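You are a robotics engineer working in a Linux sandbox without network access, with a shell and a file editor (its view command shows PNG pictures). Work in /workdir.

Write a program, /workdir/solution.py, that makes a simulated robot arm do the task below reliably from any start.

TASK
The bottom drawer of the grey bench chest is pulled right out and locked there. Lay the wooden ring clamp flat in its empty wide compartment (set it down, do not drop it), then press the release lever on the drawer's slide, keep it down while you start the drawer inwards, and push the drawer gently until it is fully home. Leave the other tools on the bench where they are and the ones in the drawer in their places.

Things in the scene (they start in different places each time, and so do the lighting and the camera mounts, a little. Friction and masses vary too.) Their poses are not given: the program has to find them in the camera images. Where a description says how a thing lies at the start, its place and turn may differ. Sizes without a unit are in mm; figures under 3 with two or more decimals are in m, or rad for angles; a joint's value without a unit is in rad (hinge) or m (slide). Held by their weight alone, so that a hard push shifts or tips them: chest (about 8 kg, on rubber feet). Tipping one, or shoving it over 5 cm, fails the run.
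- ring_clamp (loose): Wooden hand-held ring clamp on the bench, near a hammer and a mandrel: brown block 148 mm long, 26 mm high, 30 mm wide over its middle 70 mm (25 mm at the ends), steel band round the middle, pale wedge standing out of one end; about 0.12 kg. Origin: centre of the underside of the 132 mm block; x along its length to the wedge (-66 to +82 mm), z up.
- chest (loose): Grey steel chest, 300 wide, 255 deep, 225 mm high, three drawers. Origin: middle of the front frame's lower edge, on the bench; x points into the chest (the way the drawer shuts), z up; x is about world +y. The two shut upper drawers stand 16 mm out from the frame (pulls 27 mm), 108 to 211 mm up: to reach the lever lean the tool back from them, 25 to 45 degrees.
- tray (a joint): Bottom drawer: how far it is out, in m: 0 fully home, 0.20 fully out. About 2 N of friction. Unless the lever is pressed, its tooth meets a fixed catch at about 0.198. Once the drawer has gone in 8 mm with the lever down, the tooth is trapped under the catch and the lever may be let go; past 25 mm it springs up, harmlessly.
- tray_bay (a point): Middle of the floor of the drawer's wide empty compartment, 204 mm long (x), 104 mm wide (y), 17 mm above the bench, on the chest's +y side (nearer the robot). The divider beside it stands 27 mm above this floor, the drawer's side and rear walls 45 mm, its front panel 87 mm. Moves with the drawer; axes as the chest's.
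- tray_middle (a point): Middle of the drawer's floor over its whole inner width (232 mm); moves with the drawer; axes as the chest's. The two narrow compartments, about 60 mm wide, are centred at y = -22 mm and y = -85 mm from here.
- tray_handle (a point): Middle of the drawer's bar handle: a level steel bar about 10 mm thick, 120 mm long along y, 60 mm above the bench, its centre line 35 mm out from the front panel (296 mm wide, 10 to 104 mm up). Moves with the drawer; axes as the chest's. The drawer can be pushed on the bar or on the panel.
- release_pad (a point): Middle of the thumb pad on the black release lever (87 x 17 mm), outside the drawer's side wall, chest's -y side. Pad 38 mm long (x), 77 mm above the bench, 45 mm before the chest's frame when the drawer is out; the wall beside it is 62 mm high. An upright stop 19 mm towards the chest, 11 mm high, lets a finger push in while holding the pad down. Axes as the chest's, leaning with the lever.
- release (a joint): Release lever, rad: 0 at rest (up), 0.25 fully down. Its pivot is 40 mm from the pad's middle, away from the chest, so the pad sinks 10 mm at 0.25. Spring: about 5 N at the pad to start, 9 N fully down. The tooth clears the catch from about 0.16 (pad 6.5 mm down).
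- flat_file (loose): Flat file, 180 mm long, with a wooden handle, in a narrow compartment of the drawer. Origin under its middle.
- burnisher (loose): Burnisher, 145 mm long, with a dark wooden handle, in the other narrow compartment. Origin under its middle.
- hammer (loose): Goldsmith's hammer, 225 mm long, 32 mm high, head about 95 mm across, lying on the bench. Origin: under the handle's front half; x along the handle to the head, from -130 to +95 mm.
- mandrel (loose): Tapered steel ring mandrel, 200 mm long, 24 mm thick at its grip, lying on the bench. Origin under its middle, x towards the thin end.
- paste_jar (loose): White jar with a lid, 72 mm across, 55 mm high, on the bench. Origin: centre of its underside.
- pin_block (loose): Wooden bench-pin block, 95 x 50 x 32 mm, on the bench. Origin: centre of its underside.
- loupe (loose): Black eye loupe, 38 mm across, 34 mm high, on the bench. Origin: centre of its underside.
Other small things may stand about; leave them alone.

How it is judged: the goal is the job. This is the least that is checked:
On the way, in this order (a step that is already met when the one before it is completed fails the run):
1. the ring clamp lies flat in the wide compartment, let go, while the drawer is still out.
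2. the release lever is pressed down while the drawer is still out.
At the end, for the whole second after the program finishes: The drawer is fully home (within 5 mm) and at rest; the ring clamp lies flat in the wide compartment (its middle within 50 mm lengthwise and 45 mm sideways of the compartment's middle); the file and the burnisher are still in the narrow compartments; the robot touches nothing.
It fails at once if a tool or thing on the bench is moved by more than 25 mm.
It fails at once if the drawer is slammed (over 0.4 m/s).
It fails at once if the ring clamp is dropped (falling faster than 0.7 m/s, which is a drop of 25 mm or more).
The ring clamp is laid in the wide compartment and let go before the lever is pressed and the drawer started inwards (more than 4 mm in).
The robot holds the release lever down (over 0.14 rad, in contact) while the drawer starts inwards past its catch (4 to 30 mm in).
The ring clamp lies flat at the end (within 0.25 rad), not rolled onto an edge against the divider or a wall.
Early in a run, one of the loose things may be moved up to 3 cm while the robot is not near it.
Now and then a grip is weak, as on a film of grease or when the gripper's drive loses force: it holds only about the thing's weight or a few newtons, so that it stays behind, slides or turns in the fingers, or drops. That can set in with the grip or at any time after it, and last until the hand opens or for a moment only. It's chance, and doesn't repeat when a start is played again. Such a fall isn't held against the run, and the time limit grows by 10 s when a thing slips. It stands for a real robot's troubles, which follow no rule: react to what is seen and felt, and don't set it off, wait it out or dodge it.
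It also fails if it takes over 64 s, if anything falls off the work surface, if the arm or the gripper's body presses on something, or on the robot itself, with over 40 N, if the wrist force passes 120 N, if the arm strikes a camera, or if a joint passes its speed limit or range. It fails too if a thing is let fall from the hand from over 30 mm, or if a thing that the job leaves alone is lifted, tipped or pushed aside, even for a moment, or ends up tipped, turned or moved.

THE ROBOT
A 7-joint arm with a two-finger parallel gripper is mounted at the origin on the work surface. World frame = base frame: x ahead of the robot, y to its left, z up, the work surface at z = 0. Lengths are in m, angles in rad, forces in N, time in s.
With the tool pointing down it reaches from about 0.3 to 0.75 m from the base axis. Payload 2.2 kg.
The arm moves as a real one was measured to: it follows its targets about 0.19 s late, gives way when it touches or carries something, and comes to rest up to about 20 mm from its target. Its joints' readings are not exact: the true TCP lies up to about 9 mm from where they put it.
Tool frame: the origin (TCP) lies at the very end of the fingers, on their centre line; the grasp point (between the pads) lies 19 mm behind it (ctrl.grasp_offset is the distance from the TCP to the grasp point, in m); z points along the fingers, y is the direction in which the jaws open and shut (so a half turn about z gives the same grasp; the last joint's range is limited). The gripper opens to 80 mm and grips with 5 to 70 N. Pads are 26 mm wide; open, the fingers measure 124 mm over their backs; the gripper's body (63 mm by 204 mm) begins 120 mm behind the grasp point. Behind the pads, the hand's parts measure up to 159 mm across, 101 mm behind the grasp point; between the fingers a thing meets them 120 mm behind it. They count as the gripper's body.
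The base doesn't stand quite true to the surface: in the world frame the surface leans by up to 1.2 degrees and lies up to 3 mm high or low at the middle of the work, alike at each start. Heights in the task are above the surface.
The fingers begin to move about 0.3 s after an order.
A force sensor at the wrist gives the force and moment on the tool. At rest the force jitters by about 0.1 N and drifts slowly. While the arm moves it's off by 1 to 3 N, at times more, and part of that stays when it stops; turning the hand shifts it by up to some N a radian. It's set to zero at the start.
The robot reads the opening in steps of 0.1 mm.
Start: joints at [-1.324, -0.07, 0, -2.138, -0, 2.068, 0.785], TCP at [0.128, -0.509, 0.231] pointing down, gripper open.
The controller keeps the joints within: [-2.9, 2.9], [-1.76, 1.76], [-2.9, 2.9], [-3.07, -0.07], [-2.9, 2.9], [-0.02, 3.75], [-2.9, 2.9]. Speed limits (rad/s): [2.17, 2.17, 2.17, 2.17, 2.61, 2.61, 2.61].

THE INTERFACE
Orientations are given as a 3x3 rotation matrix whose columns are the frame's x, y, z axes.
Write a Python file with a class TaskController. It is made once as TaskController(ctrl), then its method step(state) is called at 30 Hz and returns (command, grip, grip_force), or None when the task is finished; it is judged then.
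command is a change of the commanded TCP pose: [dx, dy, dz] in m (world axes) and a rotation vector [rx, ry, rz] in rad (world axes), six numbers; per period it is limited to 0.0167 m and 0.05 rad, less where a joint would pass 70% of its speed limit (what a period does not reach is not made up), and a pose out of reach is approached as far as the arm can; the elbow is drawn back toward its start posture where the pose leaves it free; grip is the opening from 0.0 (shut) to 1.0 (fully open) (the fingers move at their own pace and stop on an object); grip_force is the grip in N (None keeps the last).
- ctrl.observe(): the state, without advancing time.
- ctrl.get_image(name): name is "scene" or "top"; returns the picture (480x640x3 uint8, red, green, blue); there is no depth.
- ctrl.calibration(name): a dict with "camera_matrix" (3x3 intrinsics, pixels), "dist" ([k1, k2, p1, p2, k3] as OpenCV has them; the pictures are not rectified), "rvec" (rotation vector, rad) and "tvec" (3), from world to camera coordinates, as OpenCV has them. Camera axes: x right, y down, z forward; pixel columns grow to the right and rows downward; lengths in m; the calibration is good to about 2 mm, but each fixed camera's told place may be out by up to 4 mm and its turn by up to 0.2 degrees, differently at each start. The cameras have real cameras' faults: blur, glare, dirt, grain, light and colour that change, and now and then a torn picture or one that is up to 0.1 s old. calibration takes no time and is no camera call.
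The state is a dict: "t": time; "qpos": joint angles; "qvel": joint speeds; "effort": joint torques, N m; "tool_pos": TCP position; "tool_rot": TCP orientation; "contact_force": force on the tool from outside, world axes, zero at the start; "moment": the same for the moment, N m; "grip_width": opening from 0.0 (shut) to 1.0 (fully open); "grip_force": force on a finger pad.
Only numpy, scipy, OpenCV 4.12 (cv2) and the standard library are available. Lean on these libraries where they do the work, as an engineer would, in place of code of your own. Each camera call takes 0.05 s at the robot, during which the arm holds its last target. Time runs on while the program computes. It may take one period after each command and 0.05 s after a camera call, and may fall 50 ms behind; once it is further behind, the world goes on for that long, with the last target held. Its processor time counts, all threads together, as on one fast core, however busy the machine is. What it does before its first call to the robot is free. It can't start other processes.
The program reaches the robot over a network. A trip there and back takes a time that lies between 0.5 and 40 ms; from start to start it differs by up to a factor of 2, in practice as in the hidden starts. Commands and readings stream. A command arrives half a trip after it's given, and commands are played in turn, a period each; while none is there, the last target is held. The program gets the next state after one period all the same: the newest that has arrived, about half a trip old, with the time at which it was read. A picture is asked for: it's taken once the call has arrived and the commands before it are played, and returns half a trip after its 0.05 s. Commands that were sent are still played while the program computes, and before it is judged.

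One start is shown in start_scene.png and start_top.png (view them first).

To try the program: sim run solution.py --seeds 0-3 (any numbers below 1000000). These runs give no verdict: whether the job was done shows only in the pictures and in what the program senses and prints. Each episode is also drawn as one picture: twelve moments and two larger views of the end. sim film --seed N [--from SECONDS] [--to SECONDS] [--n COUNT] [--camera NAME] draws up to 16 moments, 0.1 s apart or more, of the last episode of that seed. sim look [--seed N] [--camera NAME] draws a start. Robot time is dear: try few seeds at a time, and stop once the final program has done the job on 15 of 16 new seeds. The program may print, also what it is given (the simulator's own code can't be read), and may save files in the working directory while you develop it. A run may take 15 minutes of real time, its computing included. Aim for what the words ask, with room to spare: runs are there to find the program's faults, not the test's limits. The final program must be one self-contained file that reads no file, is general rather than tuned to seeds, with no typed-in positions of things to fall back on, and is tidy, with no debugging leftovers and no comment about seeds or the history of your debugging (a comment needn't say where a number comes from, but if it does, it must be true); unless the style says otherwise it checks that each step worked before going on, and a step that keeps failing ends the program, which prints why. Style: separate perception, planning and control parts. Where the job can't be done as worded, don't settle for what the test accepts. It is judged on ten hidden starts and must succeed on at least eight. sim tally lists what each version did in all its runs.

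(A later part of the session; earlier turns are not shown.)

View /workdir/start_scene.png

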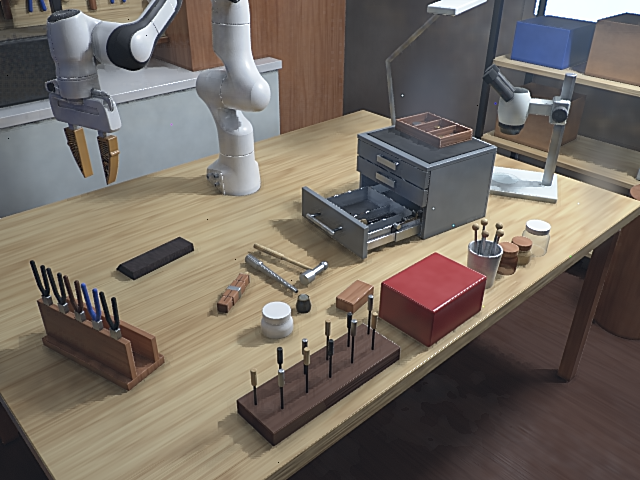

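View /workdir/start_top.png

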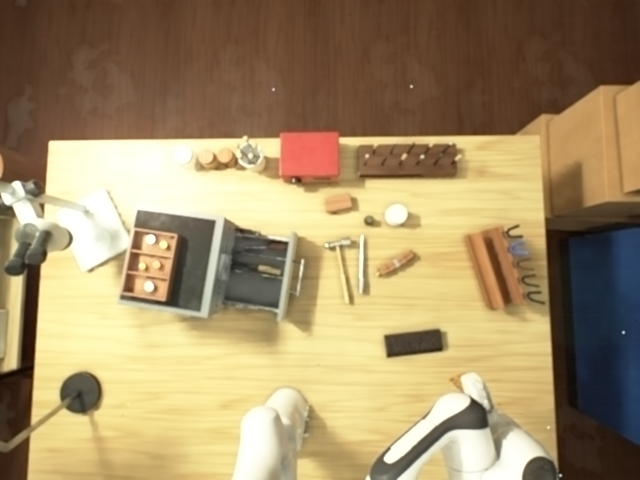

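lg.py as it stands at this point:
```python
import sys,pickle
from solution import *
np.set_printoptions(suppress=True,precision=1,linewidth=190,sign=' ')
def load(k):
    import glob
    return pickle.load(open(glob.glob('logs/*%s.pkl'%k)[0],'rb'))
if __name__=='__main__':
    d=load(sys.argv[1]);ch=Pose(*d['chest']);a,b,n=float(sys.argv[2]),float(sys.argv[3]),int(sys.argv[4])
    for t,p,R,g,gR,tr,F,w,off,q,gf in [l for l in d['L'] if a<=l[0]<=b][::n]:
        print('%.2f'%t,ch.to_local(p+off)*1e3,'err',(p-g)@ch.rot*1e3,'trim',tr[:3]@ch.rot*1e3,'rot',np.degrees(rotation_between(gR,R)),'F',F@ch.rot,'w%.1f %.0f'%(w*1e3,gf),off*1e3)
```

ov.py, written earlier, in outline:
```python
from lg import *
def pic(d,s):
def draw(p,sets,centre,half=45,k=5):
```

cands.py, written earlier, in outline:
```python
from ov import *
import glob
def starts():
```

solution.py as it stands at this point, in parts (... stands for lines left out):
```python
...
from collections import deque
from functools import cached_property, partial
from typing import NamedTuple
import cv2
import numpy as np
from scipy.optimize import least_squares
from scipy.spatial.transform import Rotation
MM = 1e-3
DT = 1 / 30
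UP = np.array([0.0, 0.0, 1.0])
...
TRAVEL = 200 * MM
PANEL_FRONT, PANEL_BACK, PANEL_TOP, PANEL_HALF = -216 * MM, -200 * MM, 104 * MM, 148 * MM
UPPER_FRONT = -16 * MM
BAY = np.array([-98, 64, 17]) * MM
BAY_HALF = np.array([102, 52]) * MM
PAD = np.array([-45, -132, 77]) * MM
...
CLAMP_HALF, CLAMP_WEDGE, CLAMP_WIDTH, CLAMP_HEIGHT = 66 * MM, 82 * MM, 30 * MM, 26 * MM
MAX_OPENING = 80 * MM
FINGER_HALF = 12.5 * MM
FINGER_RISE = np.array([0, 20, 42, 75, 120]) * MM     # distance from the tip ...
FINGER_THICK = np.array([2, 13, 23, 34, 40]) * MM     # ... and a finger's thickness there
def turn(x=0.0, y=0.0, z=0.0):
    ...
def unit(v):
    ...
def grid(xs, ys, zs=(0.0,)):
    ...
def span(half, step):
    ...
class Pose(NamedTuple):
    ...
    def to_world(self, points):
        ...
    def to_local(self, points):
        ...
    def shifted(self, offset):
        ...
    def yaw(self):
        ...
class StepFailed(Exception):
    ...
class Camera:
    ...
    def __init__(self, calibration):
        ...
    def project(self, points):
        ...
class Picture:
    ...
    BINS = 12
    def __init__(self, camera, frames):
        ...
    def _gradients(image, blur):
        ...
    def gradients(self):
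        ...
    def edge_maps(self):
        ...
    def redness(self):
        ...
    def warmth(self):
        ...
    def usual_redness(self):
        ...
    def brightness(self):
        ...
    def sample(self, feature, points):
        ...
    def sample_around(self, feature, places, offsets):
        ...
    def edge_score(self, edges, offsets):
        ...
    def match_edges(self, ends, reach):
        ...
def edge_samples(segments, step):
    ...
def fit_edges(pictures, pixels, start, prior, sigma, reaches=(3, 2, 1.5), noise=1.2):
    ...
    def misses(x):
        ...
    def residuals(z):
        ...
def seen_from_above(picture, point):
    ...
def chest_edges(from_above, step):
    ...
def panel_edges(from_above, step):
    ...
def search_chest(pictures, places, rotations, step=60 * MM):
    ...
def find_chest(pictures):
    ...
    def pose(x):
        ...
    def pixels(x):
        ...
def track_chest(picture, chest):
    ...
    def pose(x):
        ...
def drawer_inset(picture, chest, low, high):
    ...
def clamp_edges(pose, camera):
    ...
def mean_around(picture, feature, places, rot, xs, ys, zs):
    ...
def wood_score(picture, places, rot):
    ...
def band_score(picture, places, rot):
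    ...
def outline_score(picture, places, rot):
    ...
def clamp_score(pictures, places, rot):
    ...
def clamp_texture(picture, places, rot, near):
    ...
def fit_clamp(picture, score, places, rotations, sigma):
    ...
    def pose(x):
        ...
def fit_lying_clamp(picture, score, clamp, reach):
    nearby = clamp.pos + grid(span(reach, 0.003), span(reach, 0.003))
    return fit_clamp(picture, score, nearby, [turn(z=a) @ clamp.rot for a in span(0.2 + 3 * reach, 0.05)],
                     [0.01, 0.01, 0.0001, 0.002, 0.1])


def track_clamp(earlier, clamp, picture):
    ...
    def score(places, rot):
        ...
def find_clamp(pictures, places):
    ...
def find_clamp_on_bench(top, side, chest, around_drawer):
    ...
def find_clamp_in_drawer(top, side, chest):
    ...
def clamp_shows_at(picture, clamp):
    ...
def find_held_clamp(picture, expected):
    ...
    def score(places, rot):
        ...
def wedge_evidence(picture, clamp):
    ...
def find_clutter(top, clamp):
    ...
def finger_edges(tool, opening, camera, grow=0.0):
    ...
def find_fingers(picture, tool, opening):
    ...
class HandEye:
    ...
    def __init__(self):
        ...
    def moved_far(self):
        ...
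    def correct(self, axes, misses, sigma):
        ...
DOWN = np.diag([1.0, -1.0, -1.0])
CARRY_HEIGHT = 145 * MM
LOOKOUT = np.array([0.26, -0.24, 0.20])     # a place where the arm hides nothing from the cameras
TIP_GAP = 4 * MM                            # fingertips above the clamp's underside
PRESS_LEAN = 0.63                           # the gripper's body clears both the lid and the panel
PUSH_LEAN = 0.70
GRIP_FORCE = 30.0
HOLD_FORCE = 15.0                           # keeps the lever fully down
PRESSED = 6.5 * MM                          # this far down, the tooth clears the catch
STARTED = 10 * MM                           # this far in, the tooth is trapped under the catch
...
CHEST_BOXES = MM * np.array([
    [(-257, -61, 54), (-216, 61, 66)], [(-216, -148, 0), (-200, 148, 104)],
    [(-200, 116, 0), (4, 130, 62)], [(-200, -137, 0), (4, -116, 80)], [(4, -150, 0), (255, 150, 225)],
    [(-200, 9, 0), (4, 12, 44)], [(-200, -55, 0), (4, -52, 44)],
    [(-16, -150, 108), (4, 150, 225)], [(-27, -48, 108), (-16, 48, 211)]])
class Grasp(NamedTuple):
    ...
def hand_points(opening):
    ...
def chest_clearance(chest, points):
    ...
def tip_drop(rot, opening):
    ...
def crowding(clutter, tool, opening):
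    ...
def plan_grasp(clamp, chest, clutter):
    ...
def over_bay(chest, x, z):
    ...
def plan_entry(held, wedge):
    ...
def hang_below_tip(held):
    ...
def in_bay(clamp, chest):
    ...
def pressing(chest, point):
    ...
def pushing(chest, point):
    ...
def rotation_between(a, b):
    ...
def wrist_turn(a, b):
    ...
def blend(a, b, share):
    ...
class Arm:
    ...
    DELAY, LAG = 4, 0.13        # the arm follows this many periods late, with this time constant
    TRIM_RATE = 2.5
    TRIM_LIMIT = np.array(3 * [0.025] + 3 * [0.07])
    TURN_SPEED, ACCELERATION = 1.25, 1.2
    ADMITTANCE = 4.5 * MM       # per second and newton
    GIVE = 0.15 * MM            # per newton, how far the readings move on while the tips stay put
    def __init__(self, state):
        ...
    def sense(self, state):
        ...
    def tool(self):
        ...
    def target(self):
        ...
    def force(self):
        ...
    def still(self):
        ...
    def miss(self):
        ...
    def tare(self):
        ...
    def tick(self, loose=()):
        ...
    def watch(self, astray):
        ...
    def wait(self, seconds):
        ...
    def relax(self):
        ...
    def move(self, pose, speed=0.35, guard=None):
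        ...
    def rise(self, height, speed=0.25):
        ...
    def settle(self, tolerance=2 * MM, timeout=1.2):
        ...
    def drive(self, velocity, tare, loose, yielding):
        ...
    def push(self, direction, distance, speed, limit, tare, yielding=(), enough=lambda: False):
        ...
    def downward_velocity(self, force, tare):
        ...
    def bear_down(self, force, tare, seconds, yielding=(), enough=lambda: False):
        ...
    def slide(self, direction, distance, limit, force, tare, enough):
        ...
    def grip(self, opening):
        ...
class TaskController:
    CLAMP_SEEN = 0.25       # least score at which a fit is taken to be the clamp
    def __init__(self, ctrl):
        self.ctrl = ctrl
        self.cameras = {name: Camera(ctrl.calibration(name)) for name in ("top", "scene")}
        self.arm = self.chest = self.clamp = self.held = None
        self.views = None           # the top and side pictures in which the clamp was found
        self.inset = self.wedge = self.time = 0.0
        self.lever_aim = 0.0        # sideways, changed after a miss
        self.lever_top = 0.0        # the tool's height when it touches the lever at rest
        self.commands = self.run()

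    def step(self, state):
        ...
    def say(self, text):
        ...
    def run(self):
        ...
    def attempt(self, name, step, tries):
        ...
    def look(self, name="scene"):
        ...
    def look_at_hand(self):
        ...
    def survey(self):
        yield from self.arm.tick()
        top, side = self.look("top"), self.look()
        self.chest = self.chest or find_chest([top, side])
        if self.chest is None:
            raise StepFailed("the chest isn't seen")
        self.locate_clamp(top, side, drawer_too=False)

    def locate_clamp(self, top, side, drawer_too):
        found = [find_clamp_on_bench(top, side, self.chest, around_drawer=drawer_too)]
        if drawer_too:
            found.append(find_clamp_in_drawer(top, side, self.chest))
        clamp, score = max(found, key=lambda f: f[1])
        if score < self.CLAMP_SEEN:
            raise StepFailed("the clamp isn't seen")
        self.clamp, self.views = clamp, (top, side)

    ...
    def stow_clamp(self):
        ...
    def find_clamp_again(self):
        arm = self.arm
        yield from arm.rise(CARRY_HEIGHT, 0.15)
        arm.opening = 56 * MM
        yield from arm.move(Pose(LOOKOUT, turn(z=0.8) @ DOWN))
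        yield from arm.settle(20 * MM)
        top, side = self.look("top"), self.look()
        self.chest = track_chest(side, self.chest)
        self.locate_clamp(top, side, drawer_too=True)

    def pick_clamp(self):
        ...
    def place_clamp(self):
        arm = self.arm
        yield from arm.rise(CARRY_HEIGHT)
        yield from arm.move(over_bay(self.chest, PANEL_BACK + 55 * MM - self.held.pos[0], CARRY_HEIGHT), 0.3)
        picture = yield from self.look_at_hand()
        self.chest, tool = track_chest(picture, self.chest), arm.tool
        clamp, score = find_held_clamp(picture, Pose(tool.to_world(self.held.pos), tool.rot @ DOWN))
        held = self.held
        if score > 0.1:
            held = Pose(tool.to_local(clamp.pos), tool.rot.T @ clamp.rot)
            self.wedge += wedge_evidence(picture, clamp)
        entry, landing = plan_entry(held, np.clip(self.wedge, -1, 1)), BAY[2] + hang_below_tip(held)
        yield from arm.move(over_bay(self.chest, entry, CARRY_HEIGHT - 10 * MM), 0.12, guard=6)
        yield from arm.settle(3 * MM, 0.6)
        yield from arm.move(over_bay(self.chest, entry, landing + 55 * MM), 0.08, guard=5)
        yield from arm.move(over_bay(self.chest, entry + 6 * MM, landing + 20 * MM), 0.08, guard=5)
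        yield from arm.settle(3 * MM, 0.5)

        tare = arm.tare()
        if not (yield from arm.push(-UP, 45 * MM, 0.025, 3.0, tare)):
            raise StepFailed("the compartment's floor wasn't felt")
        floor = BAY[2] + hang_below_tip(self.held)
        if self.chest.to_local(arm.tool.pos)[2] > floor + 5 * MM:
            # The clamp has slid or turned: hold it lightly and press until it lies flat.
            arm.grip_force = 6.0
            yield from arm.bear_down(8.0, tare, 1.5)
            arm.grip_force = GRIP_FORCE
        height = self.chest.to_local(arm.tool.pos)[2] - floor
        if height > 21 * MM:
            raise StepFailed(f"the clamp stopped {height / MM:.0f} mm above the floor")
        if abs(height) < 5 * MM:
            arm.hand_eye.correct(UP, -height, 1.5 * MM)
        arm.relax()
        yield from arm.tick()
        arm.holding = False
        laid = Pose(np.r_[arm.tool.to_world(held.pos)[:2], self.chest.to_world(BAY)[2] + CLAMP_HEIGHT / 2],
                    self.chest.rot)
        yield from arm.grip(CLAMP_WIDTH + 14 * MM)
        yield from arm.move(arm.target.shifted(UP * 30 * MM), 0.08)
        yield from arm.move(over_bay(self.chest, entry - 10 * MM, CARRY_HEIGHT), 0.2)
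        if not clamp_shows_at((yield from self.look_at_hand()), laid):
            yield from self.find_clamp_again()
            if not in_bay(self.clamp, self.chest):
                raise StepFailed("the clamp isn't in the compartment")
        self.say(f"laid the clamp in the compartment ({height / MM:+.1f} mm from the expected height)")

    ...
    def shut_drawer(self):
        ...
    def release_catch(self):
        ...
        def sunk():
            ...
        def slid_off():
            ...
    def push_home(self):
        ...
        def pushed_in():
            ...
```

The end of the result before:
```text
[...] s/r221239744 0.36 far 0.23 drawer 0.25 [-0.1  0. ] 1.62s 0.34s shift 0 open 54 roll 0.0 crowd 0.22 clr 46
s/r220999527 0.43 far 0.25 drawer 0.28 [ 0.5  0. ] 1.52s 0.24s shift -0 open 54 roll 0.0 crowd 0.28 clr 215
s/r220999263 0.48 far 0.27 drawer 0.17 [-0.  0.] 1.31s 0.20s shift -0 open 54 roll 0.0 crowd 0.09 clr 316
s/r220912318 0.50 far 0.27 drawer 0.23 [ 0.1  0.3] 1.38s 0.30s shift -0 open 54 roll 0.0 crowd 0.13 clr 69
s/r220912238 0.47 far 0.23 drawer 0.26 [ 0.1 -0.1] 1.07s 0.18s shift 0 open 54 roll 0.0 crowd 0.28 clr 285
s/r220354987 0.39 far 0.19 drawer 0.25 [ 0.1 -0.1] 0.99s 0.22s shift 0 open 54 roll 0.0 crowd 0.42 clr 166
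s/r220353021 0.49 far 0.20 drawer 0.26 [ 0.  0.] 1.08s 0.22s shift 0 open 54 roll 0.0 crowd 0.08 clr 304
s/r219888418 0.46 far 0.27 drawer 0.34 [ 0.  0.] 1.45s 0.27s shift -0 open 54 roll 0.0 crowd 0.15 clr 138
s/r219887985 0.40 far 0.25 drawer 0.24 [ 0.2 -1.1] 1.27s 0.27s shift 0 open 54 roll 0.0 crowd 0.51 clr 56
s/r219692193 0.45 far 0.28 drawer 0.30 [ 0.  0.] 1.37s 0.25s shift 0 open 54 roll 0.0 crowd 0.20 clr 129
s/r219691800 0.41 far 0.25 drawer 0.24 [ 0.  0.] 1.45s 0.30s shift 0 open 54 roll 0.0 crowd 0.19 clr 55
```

```bash
cd /workdir && python3 - <<'E'
s=open('solution.py').read()
def rep(a,b):
    global s
    assert s.count(a)==1,(s.count(a),a); s=s.replace(a,b)
rep("span(0.2 + 3 * reach, 0.05)","span(0.2, 0.05)")
rep("if score > 0.1:","if score > 0.13:")
rep("""        self.inset = self.wedge = self.time = 0.0
""","""        self.carried = False        # whether the clamp may have got into or beside the drawer
        self.inset = self.wedge = self.time = 0.0
""")
rep("self.locate_clamp(top, side, drawer_too=False)","self.locate_clamp(top, side)")
rep("self.locate_clamp(top, side, drawer_too=True)","self.locate_clamp(top, side)")
rep("def locate_clamp(self, top, side, drawer_too):","def locate_clamp(self, top, side):")
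rep("around_drawer=drawer_too)]\n        if drawer_too:","around_drawer=self.carried)]\n        if self.carried:")
rep("""        yield from arm.rise(CARRY_HEIGHT)
        yield from arm.move(over_bay""","""        yield from arm.rise(CARRY_HEIGHT)
        self.carried = True
        yield from arm.move(over_bay""")
open('solution.py','w').write(s)
E
awk 'length>120{print NR": "length}' solution.py
cat > showtail.py <<'E'

_pg=plan_grasp
def plan_grasp(clamp,chest,clutter):
    g=_pg(clamp,chest,clutter)
    if FORCE:
        rot=turn(z=g.tool.yaw)@turn(x=FORCE[1])@DOWN;depth=CLAMP_HEIGHT/2-max(TIP_GAP,MM+tip_drop(rot,.044))
        g=Grasp(Pose(clamp.pos+FORCE[0]*rot[:,0]+depth*rot[:,2],rot),.044,g.clearance)
    print('grasp shift %.0f open %.0f roll %.1f crowd %.2f'%(clamp.to_local(g.tool.pos)[0]*1e3,g.opening*1e3,g.tool.rot[2,1],crowding(clutter,g.tool,g.opening) if clutter else 0),np.round(clamp.pos*1e3))
    return g
E
mk(){ (cat solution.py devtail.py; echo "FORCE=$2"; cat showtail.py) > $1; }
mk dev.py None; mk devA.py "(0.024,0.2)"; mk devB.py "(-0.024,-0.3)"
sim run dev.py --seeds 110,111 > o1.txt 2>&1 & sim run devA.py --seeds 202 > o2.txt 2>&1 & sim run devB.py --seeds 219 > o3.txt 2>&1; wait; cat o1.txt o2.txt o3.txt; sim tally | tail -4
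```

```text
seed 110: ran (57.4 s, 1.43 s of it while the program computed)
  peaks (forces smoothed over 0.04 s; joint_speed as a share of its limit): {'wrist_N': 28.33, 'joint_speed': 0.63}
  printed:
    /workdir/logs/r222844861.pkl
    grasp shift -0 open 54 roll 0.0 crowd 0.15 [ 611. -127.    4.]
    grasp shift -0 open 54 roll 0.0 crowd 0.13 [ 611. -128.    4.]
     10.8 s  gripped the clamp, 27.9 mm across
     11.7 s  stowing the clamp: the clamp slipped out of the fingers
    grasp shift -0 open 54 roll 0.0 crowd 0.20 [ 602. -122.    4.]
    grasp shift -0 open 54 roll 0.0 crowd 0.20 [ 602. -123.    4.]
     24.2 s  gripped the clamp, 27.8 mm across
     34.9 s  laid the clamp in the compartment (-0.3 mm from the expected height)
     45.8 s  lever pressed 9.5 mm down, drawer 17.1 mm in
     55.5 s  drawer home: 203.8 mm in by touch, 199.4 mm by sight
     55.5 s  done
seed 111: ran (43.18 s, 0.73 s of it while the program computed)
  peaks (forces smoothed over 0.04 s; joint_speed as a share of its limit): {'wrist_N': 26.92, 'joint_speed': 0.58}
  printed:
    /workdir/logs/r222844576.pkl
    grasp shift 0 open 54 roll 0.0 crowd 0.17 [ 523. -364.    8.]
    grasp shift -24 open 54 roll 0.0 crowd 0.56 [ 496. -352.    8.]
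     11.6 s  gripped the clamp, 27.9 mm across
     22.0 s  laid the clamp in the compartment (-1.6 mm from the expected height)
     31.4 s  lever pressed 8.9 mm down, drawer 15.7 mm in
     41.3 s  drawer home: 201.5 mm in by touch, 201.4 mm by sight
     41.3 s  done
seed 110 drawn, picture: /workdir/pics/film_101_110.png
seed 111 drawn, picture: /workdir/pics/film_101_111.png
2 run
seed 202: ran (42.26 s, 0.88 s of it while the program computed)
  peaks (forces smoothed over 0.04 s; joint_speed as a share of its limit): {'wrist_N': 25.84, 'joint_speed': 0.58}
  printed:
    /workdir/logs/r222844630.pkl
    grasp shift -24 open 44 roll -0.2 crowd 0.26 [ 401. -482.    9.]
    grasp shift -24 open 44 roll -0.2 crowd 0.26 [ 401. -482.    9.]
      9.2 s  gripped the clamp, 30.0 mm across
     21.2 s  laid the clamp in the compartment (+2.7 mm from the expected height)
     30.6 s  lever pressed 9.4 mm down, drawer 14.7 mm in
     40.4 s  drawer home: 200.4 mm in by touch, 200.7 mm by sight
     40.4 s  done
seed 202 drawn, picture: /workdir/pics/film_100_202.png
1 run
seed 219: ran (44.5 s, 0.82 s of it while the program computed)
  peaks (forces smoothed over 0.04 s; joint_speed as a share of its limit): {'wrist_N': 29.54, 'joint_speed': 0.58}
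  printed:
    /workdir/logs/r222845022.pkl
    grasp shift 24 open 44 roll 0.3 crowd 0.12 [ 543. -292.    7.]
    grasp shift 24 open 44 roll 0.3 crowd 0.10 [ 535. -308.    7.]
      9.9 s  gripped the clamp, 31.1 mm across
     22.8 s  laid the clamp in the compartment (-0.4 mm from the expected height)
     32.8 s  lever pressed 8.5 mm down, drawer 14.3 mm in
     42.6 s  drawer home: 202.8 mm in by touch, 198.3 mm by sight
     42.6 s  done
seed 219 drawn, picture: /workdir/pics/film_99_219.png
1 run
version 20, dev.py: 2 runs, on seeds 110-111; peak wrist force 28 N, highest fall 0 mm, largest shift of a thing to be left alone 0 mm
version 21, devA.py: 1 runs, on seeds 202; peak wrist force 26 N, highest fall 0 mm, largest shift of a thing to be left alone 0 mm
version 22, devB.py: 1 runs, on seeds 219; peak wrist force 30 N, highest fall 0 mm, largest shift of a thing to be left alone 0 mm
The program as it stands hasn't run.
```

```bash
cd /workdir && python3 lg.py 844861 5 11.7 8 | cut -c1-32,105-200; python3 - <<'E'
from ov import *
out=[]
for k in('844861','844576','844630','845022'):
    d=load(k);print(k,[ (round(l[0],1),(l[8]*1e3).round(1).tolist()) for a,l in zip(d['L'],d['L'][1:]) if np.any(a[8]!=l[8])])
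d=load('844861');print(Pose(*d['chest']).pos)
for s in [d['S'][i] for i in(2,5,6,8)]:
    p=pic(d,s);T=Pose(*s['tool']);r=find_fingers(p,T,s['w']);T2=T.shifted(r[1]@r[0]) if r else T
    print(s['t'],r and r[1]*1e3)
    out.append(draw(p,[T2.to_world(finger_edges(T,s['w'],p.camera)[:,0])],T.to_world([0,0,0.01]),half=50,k=5))
sheet(out,4)
E
```

View /tmp/a.png

```text
5.02 [-399.2 -108.6   75.8] err   0.3] w54.1 0 [ 0.  0.  0.]
5.28 [-400.1 -112.6   78.2] err   0.2] w54.1 0 [ 0.  0.  0.]
5.55 [-401.7 -113.4   77.8] err  -0.1] w54.1 0 [ 0.  0.  0.]
6.24 [-401.6 -115.    77.7] err  -0.1] w54.1 0 [ 0.6 -0.3 -0.7]
6.51 [-400.6 -112.5   71.3] err   0.9] w54.1 0 [ 0.6 -0.3 -0.7]
6.78 [-398.3 -105.9   47.8] err  -0.8] w54.1 0 [ 0.6 -0.3 -0.7]
7.04 [-398.1 -105.4   40.5] err   0.2] w54.1 0 [ 0.6 -0.3 -0.7]
7.31 [-398.3 -106.1   40.5] err   0.1] w54.1 0 [ 0.6 -0.3 -0.7]
7.58 [-398.7 -108.3   39.8] err   0.4] w54.1 0 [ 0.6 -0.3 -0.7]
7.84 [-399.2 -110.3   37.9] err   0. ] w54.1 0 [ 0.6 -0.3 -0.7]
8.11 [-399.3 -111.    37.2] err .1] w54.1 0 [ 0.6 -0.3 -0.7]
8.38 [-399.2 -110.9   34.8] err .1] w54.1 0 [ 0.6 -0.3 -0.7]
8.64 [-399.1 -110.7   24.9] err . ] w54.1 0 [ 0.6 -0.3 -0.7]
8.91 [-399.2 -110.4   15.1] err   0.1] w54.1 0 [ 0.6 -0.3 -0.7]
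9.18 [-392.6 -104.4    1.1] err   6.5] w53.9 3 [-5.8  6.4 -8. ]
9.44 [-394.1 -106.4    2.4] err   0.2] w53.9 0 [-5.8  6.4 -8. ]
9.71 [-400.7 -112.     4. ] err   0.1] w54.1 0 [-5.8  6.4 -8. ]
9.97 [-400.9 -112.6    2.9] err  -0.1] w54.1 0 [-5.8  6.4 -8. ]
10.24 [-399.8 -112.8    2.8] err6 -0. ] w54.1 0 [-5.8  6.4 -8. ]
10.51 [-399.5 -112.8    2.8] err5 -0. ] w47.8 0 [-5.8  6.4 -8. ]
10.78 [-399.7 -112.3    2.6] err3  0.3] w27.9 30 [-5.8  6.4 -8. ]
11.04 [-399.6 -111.8    2.5] err 2.   0.2] w29.5 5 [-5.8  6.4 -8. ]
11.31 [-399.8 -110.9    7.4] err 2.6 -0.4] w29.3 5 [-5.8  6.4 -8. ]
11.57 [-399.5 -111.    23.7] err 2.8 -0.4] w27.9 5 [-5.8  6.4 -8. ]
844861 [(5.7, [0.6, -0.3, -0.7]), (9.1, [-5.8, 6.4, -8.0]), (19.8, [-5.8, 6.8, -7.8]), (22.6, [-6.0, 7.0, -8.1]), (27.4, [-7.5, 5.7, -8.1]), (32.3, [-7.5, 5.7, -7.9]), (34.9, [-9.2, 5.2, -7.2]), (38.4, [-8.1, 5.6, -7.3])]
844576 [(6.0, [3.3, 3.4, -0.9]), (10.0, [1.6, 4.5, -2.6]), (14.8, [-0.4, 2.8, -2.7]), (19.4, [-0.2, 2.6, -1.6]), (22.0, [-0.6, 1.4, -2.0]), (25.5, [1.3, 3.0, -1.1])]
844630 [(3.9, [3.7, 5.4, -1.0]), (7.7, [3.8, 5.4, -0.9]), (14.2, [0.2, 3.3, -1.1]), (18.6, [-0.1, 3.6, -3.0]), (21.2, [-1.2, 2.9, -2.9]), (24.6, [0.4, 4.4, -1.7])]
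845022 [(4.8, [1.2, 4.9, 2.0]), (8.4, [-4.9, 9.4, -4.2]), (14.9, [-6.4, 8.3, -4.2]), (19.7, [-6.4, 8.3, -4.0]), (22.8, [-6.9, 8.3, -3.7]), (26.1, [-5.1, 8.6, -4.1])]
[ 0.5  0.3 -0. ]
5.6833 [ 0.3 -1. ]
19.7917 [ 0.3  0.4]
27.4417 [-2.8 -0.3]
38.425 [ 1.6 -0.2]
```

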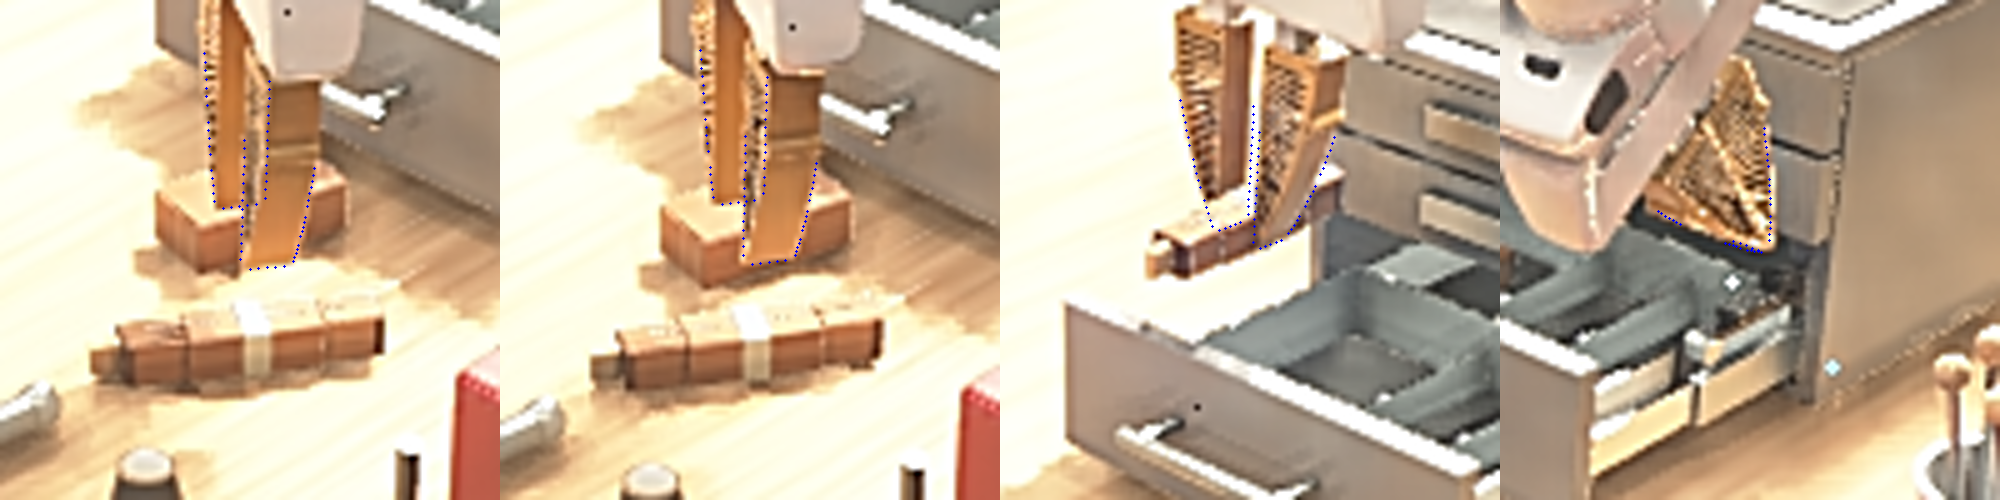

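```bash
cd /workdir && cat > ev3.py <<'E'
from cands import *
seen=set();R=[]
for f in sorted(glob.glob('logs/*.pkl'))[::-1]:
    d=pickle.load(open(f,'rb'));key=tuple(np.round(d['cal']['scene']['rvec'],5))
    if key in seen or not any('gripped' in m[1] for m in d['M']): continue
    seen.add(key);S=d['S'];top,side=[Picture(Camera(d['cal'][s['name']]),[s['img']]*3) for s in S[:2]]
    ch=find_chest([top,side]);p=Picture(side.camera,[S[2]['img']]*3)
    T=Pose(*S[2]['tool']).shifted(-S[2]['off']);r=find_fingers(p,T,S[2]['w'])
    L=d['L'];ch_=[l for a,l in zip(L,L[1:]) if np.any(a[8]!=l[8]) and l[1][2]<.02]
    if not r or not ch_: continue
    l=ch_[0];zt=l[1][2]-tip_drop(l[2],l[7]);zb=-ch.to_local(np.r_[l[1][:2],0])[2]
    up=r[0][1];oz=zb-zt;oh=(r[1][1]-up[2]*oz)/np.hypot(*up[:2])
    R.append(np.array([l[1][0],l[1][1],zt,zb,r[1][1],oz,oh])*1e3);print(f[-10:-4],R[-1])
R=np.array(R);print('mean',R.mean(0),'\nsd',R.std(0))
for nm,A in(('xy',R[:,:2]),('m',R[:,4:5]),('m zb',R[:,3:5])):
    A=np.c_[A,np.ones(len(A))];y=R[:,2] if nm=='xy' else R[:,6];w=np.linalg.lstsq(A,y,rcond=None)[0];print(nm,[round(float(v),4) for v in w],(y-A@w).std(),abs(y-A@w).max())
E
python3 ev3.py
```

```text
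845022 [ 512.  -303.    -0.7   -5.6    3.    -5.    13.2]
844861 [ 611.1 -127.7   -0.2   -9.    -1.    -8.9   12.5]
844630 [ 418.  -490.1   -3.    -3.9   -1.4   -0.9   -1.3]
844576 [ 488.2 -378.5   -1.9   -4.9   -1.4   -2.9    1.8]
999979 [ 565.  -187.9   -1.    -5.7    3.7   -4.7   14.1]
999527 [ 585.8 -359.2   -0.5   -5.4   -0.3   -4.9    6.4]
999297 [542.4 -96.8  -1.1  -4.6   3.9  -3.5  13.7]
999263 [ 416.2 -532.3   -2.2   -5.4   -1.5   -3.2    2.1]
354987 [ 565.  -336.5   -0.9   -5.8   -1.3   -4.9    5. ]
354442 [ 382.2 -385.1   -3.    -8.1   -1.    -5.     6.5]
353023 [ 488.5 -148.4   -1.7   -4.4    1.3   -2.7    7.4]
353021 [ 457.4 -405.8   -2.2   -4.9   -0.1   -2.8    4.1]
888418 [ 456.4 -211.4   -1.9   -8.4    0.3   -6.5   11.7]
887985 [ 484.1 -226.5   -1.9   -4.3    2.1   -2.4    8.2]
692419 [ 430.6 -397.7   -2.5   -6.1    1.4   -3.6    8.1]
692193 [ 539.4 -151.3   -1.    -7.3   -3.4   -6.3    3.6]
692070 [ 514.4 -416.2   -1.4   -7.1   -2.7   -5.7    3.5]
691800 [ 477.9 -137.4   -1.8   -5.8   -1.    -4.     5.1]
224175 [ 608.9 -118.6   -0.2   -2.2    2.3   -2.     7.7]
223823 [ 488.8 -219.1   -1.9   -5.6    0.6   -3.8    7.8]
765326 [ 418.4 -388.2   -2.7   -7.2   -1.5   -4.5    4.5]
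653297 [ 609.  -228.9   -0.5   -4.5   -0.1   -4.     5.8]
653053 [ 603.3 -190.3   -0.4   -4.2    4.9   -3.8   15.2]
652745 [644.1 -80.1   0.4  -4.9   0.4  -5.3   9.4]
652615 [482.2 -65.   -1.7  -5.7   5.1  -4.   17.9]
363610 [ 530.2 -230.7   -1.1   -6.     3.6   -4.9   15.2]
363492 [ 499.2 -265.7   -1.7   -5.4   -1.    -3.6    4. ]
363446 [ 481.4 -174.2   -2.    -3.5    2.8   -1.6    8.1]
mean [ 510.7 -259.    -1.5   -5.6    0.6   -4.1    7.9] 
sd [  68.   127.3    0.9    1.5    2.3    1.6    4.6]
xy [0.0121, 0.0002, -7.5883] 0.2171261647040044 0.762140624849653
m [1.7032, 6.8403] 2.566936188569601 7.302323194592992
m zb [-1.6524, 2.145, -2.632] 1.2589933605571102 3.1157904990809993
```

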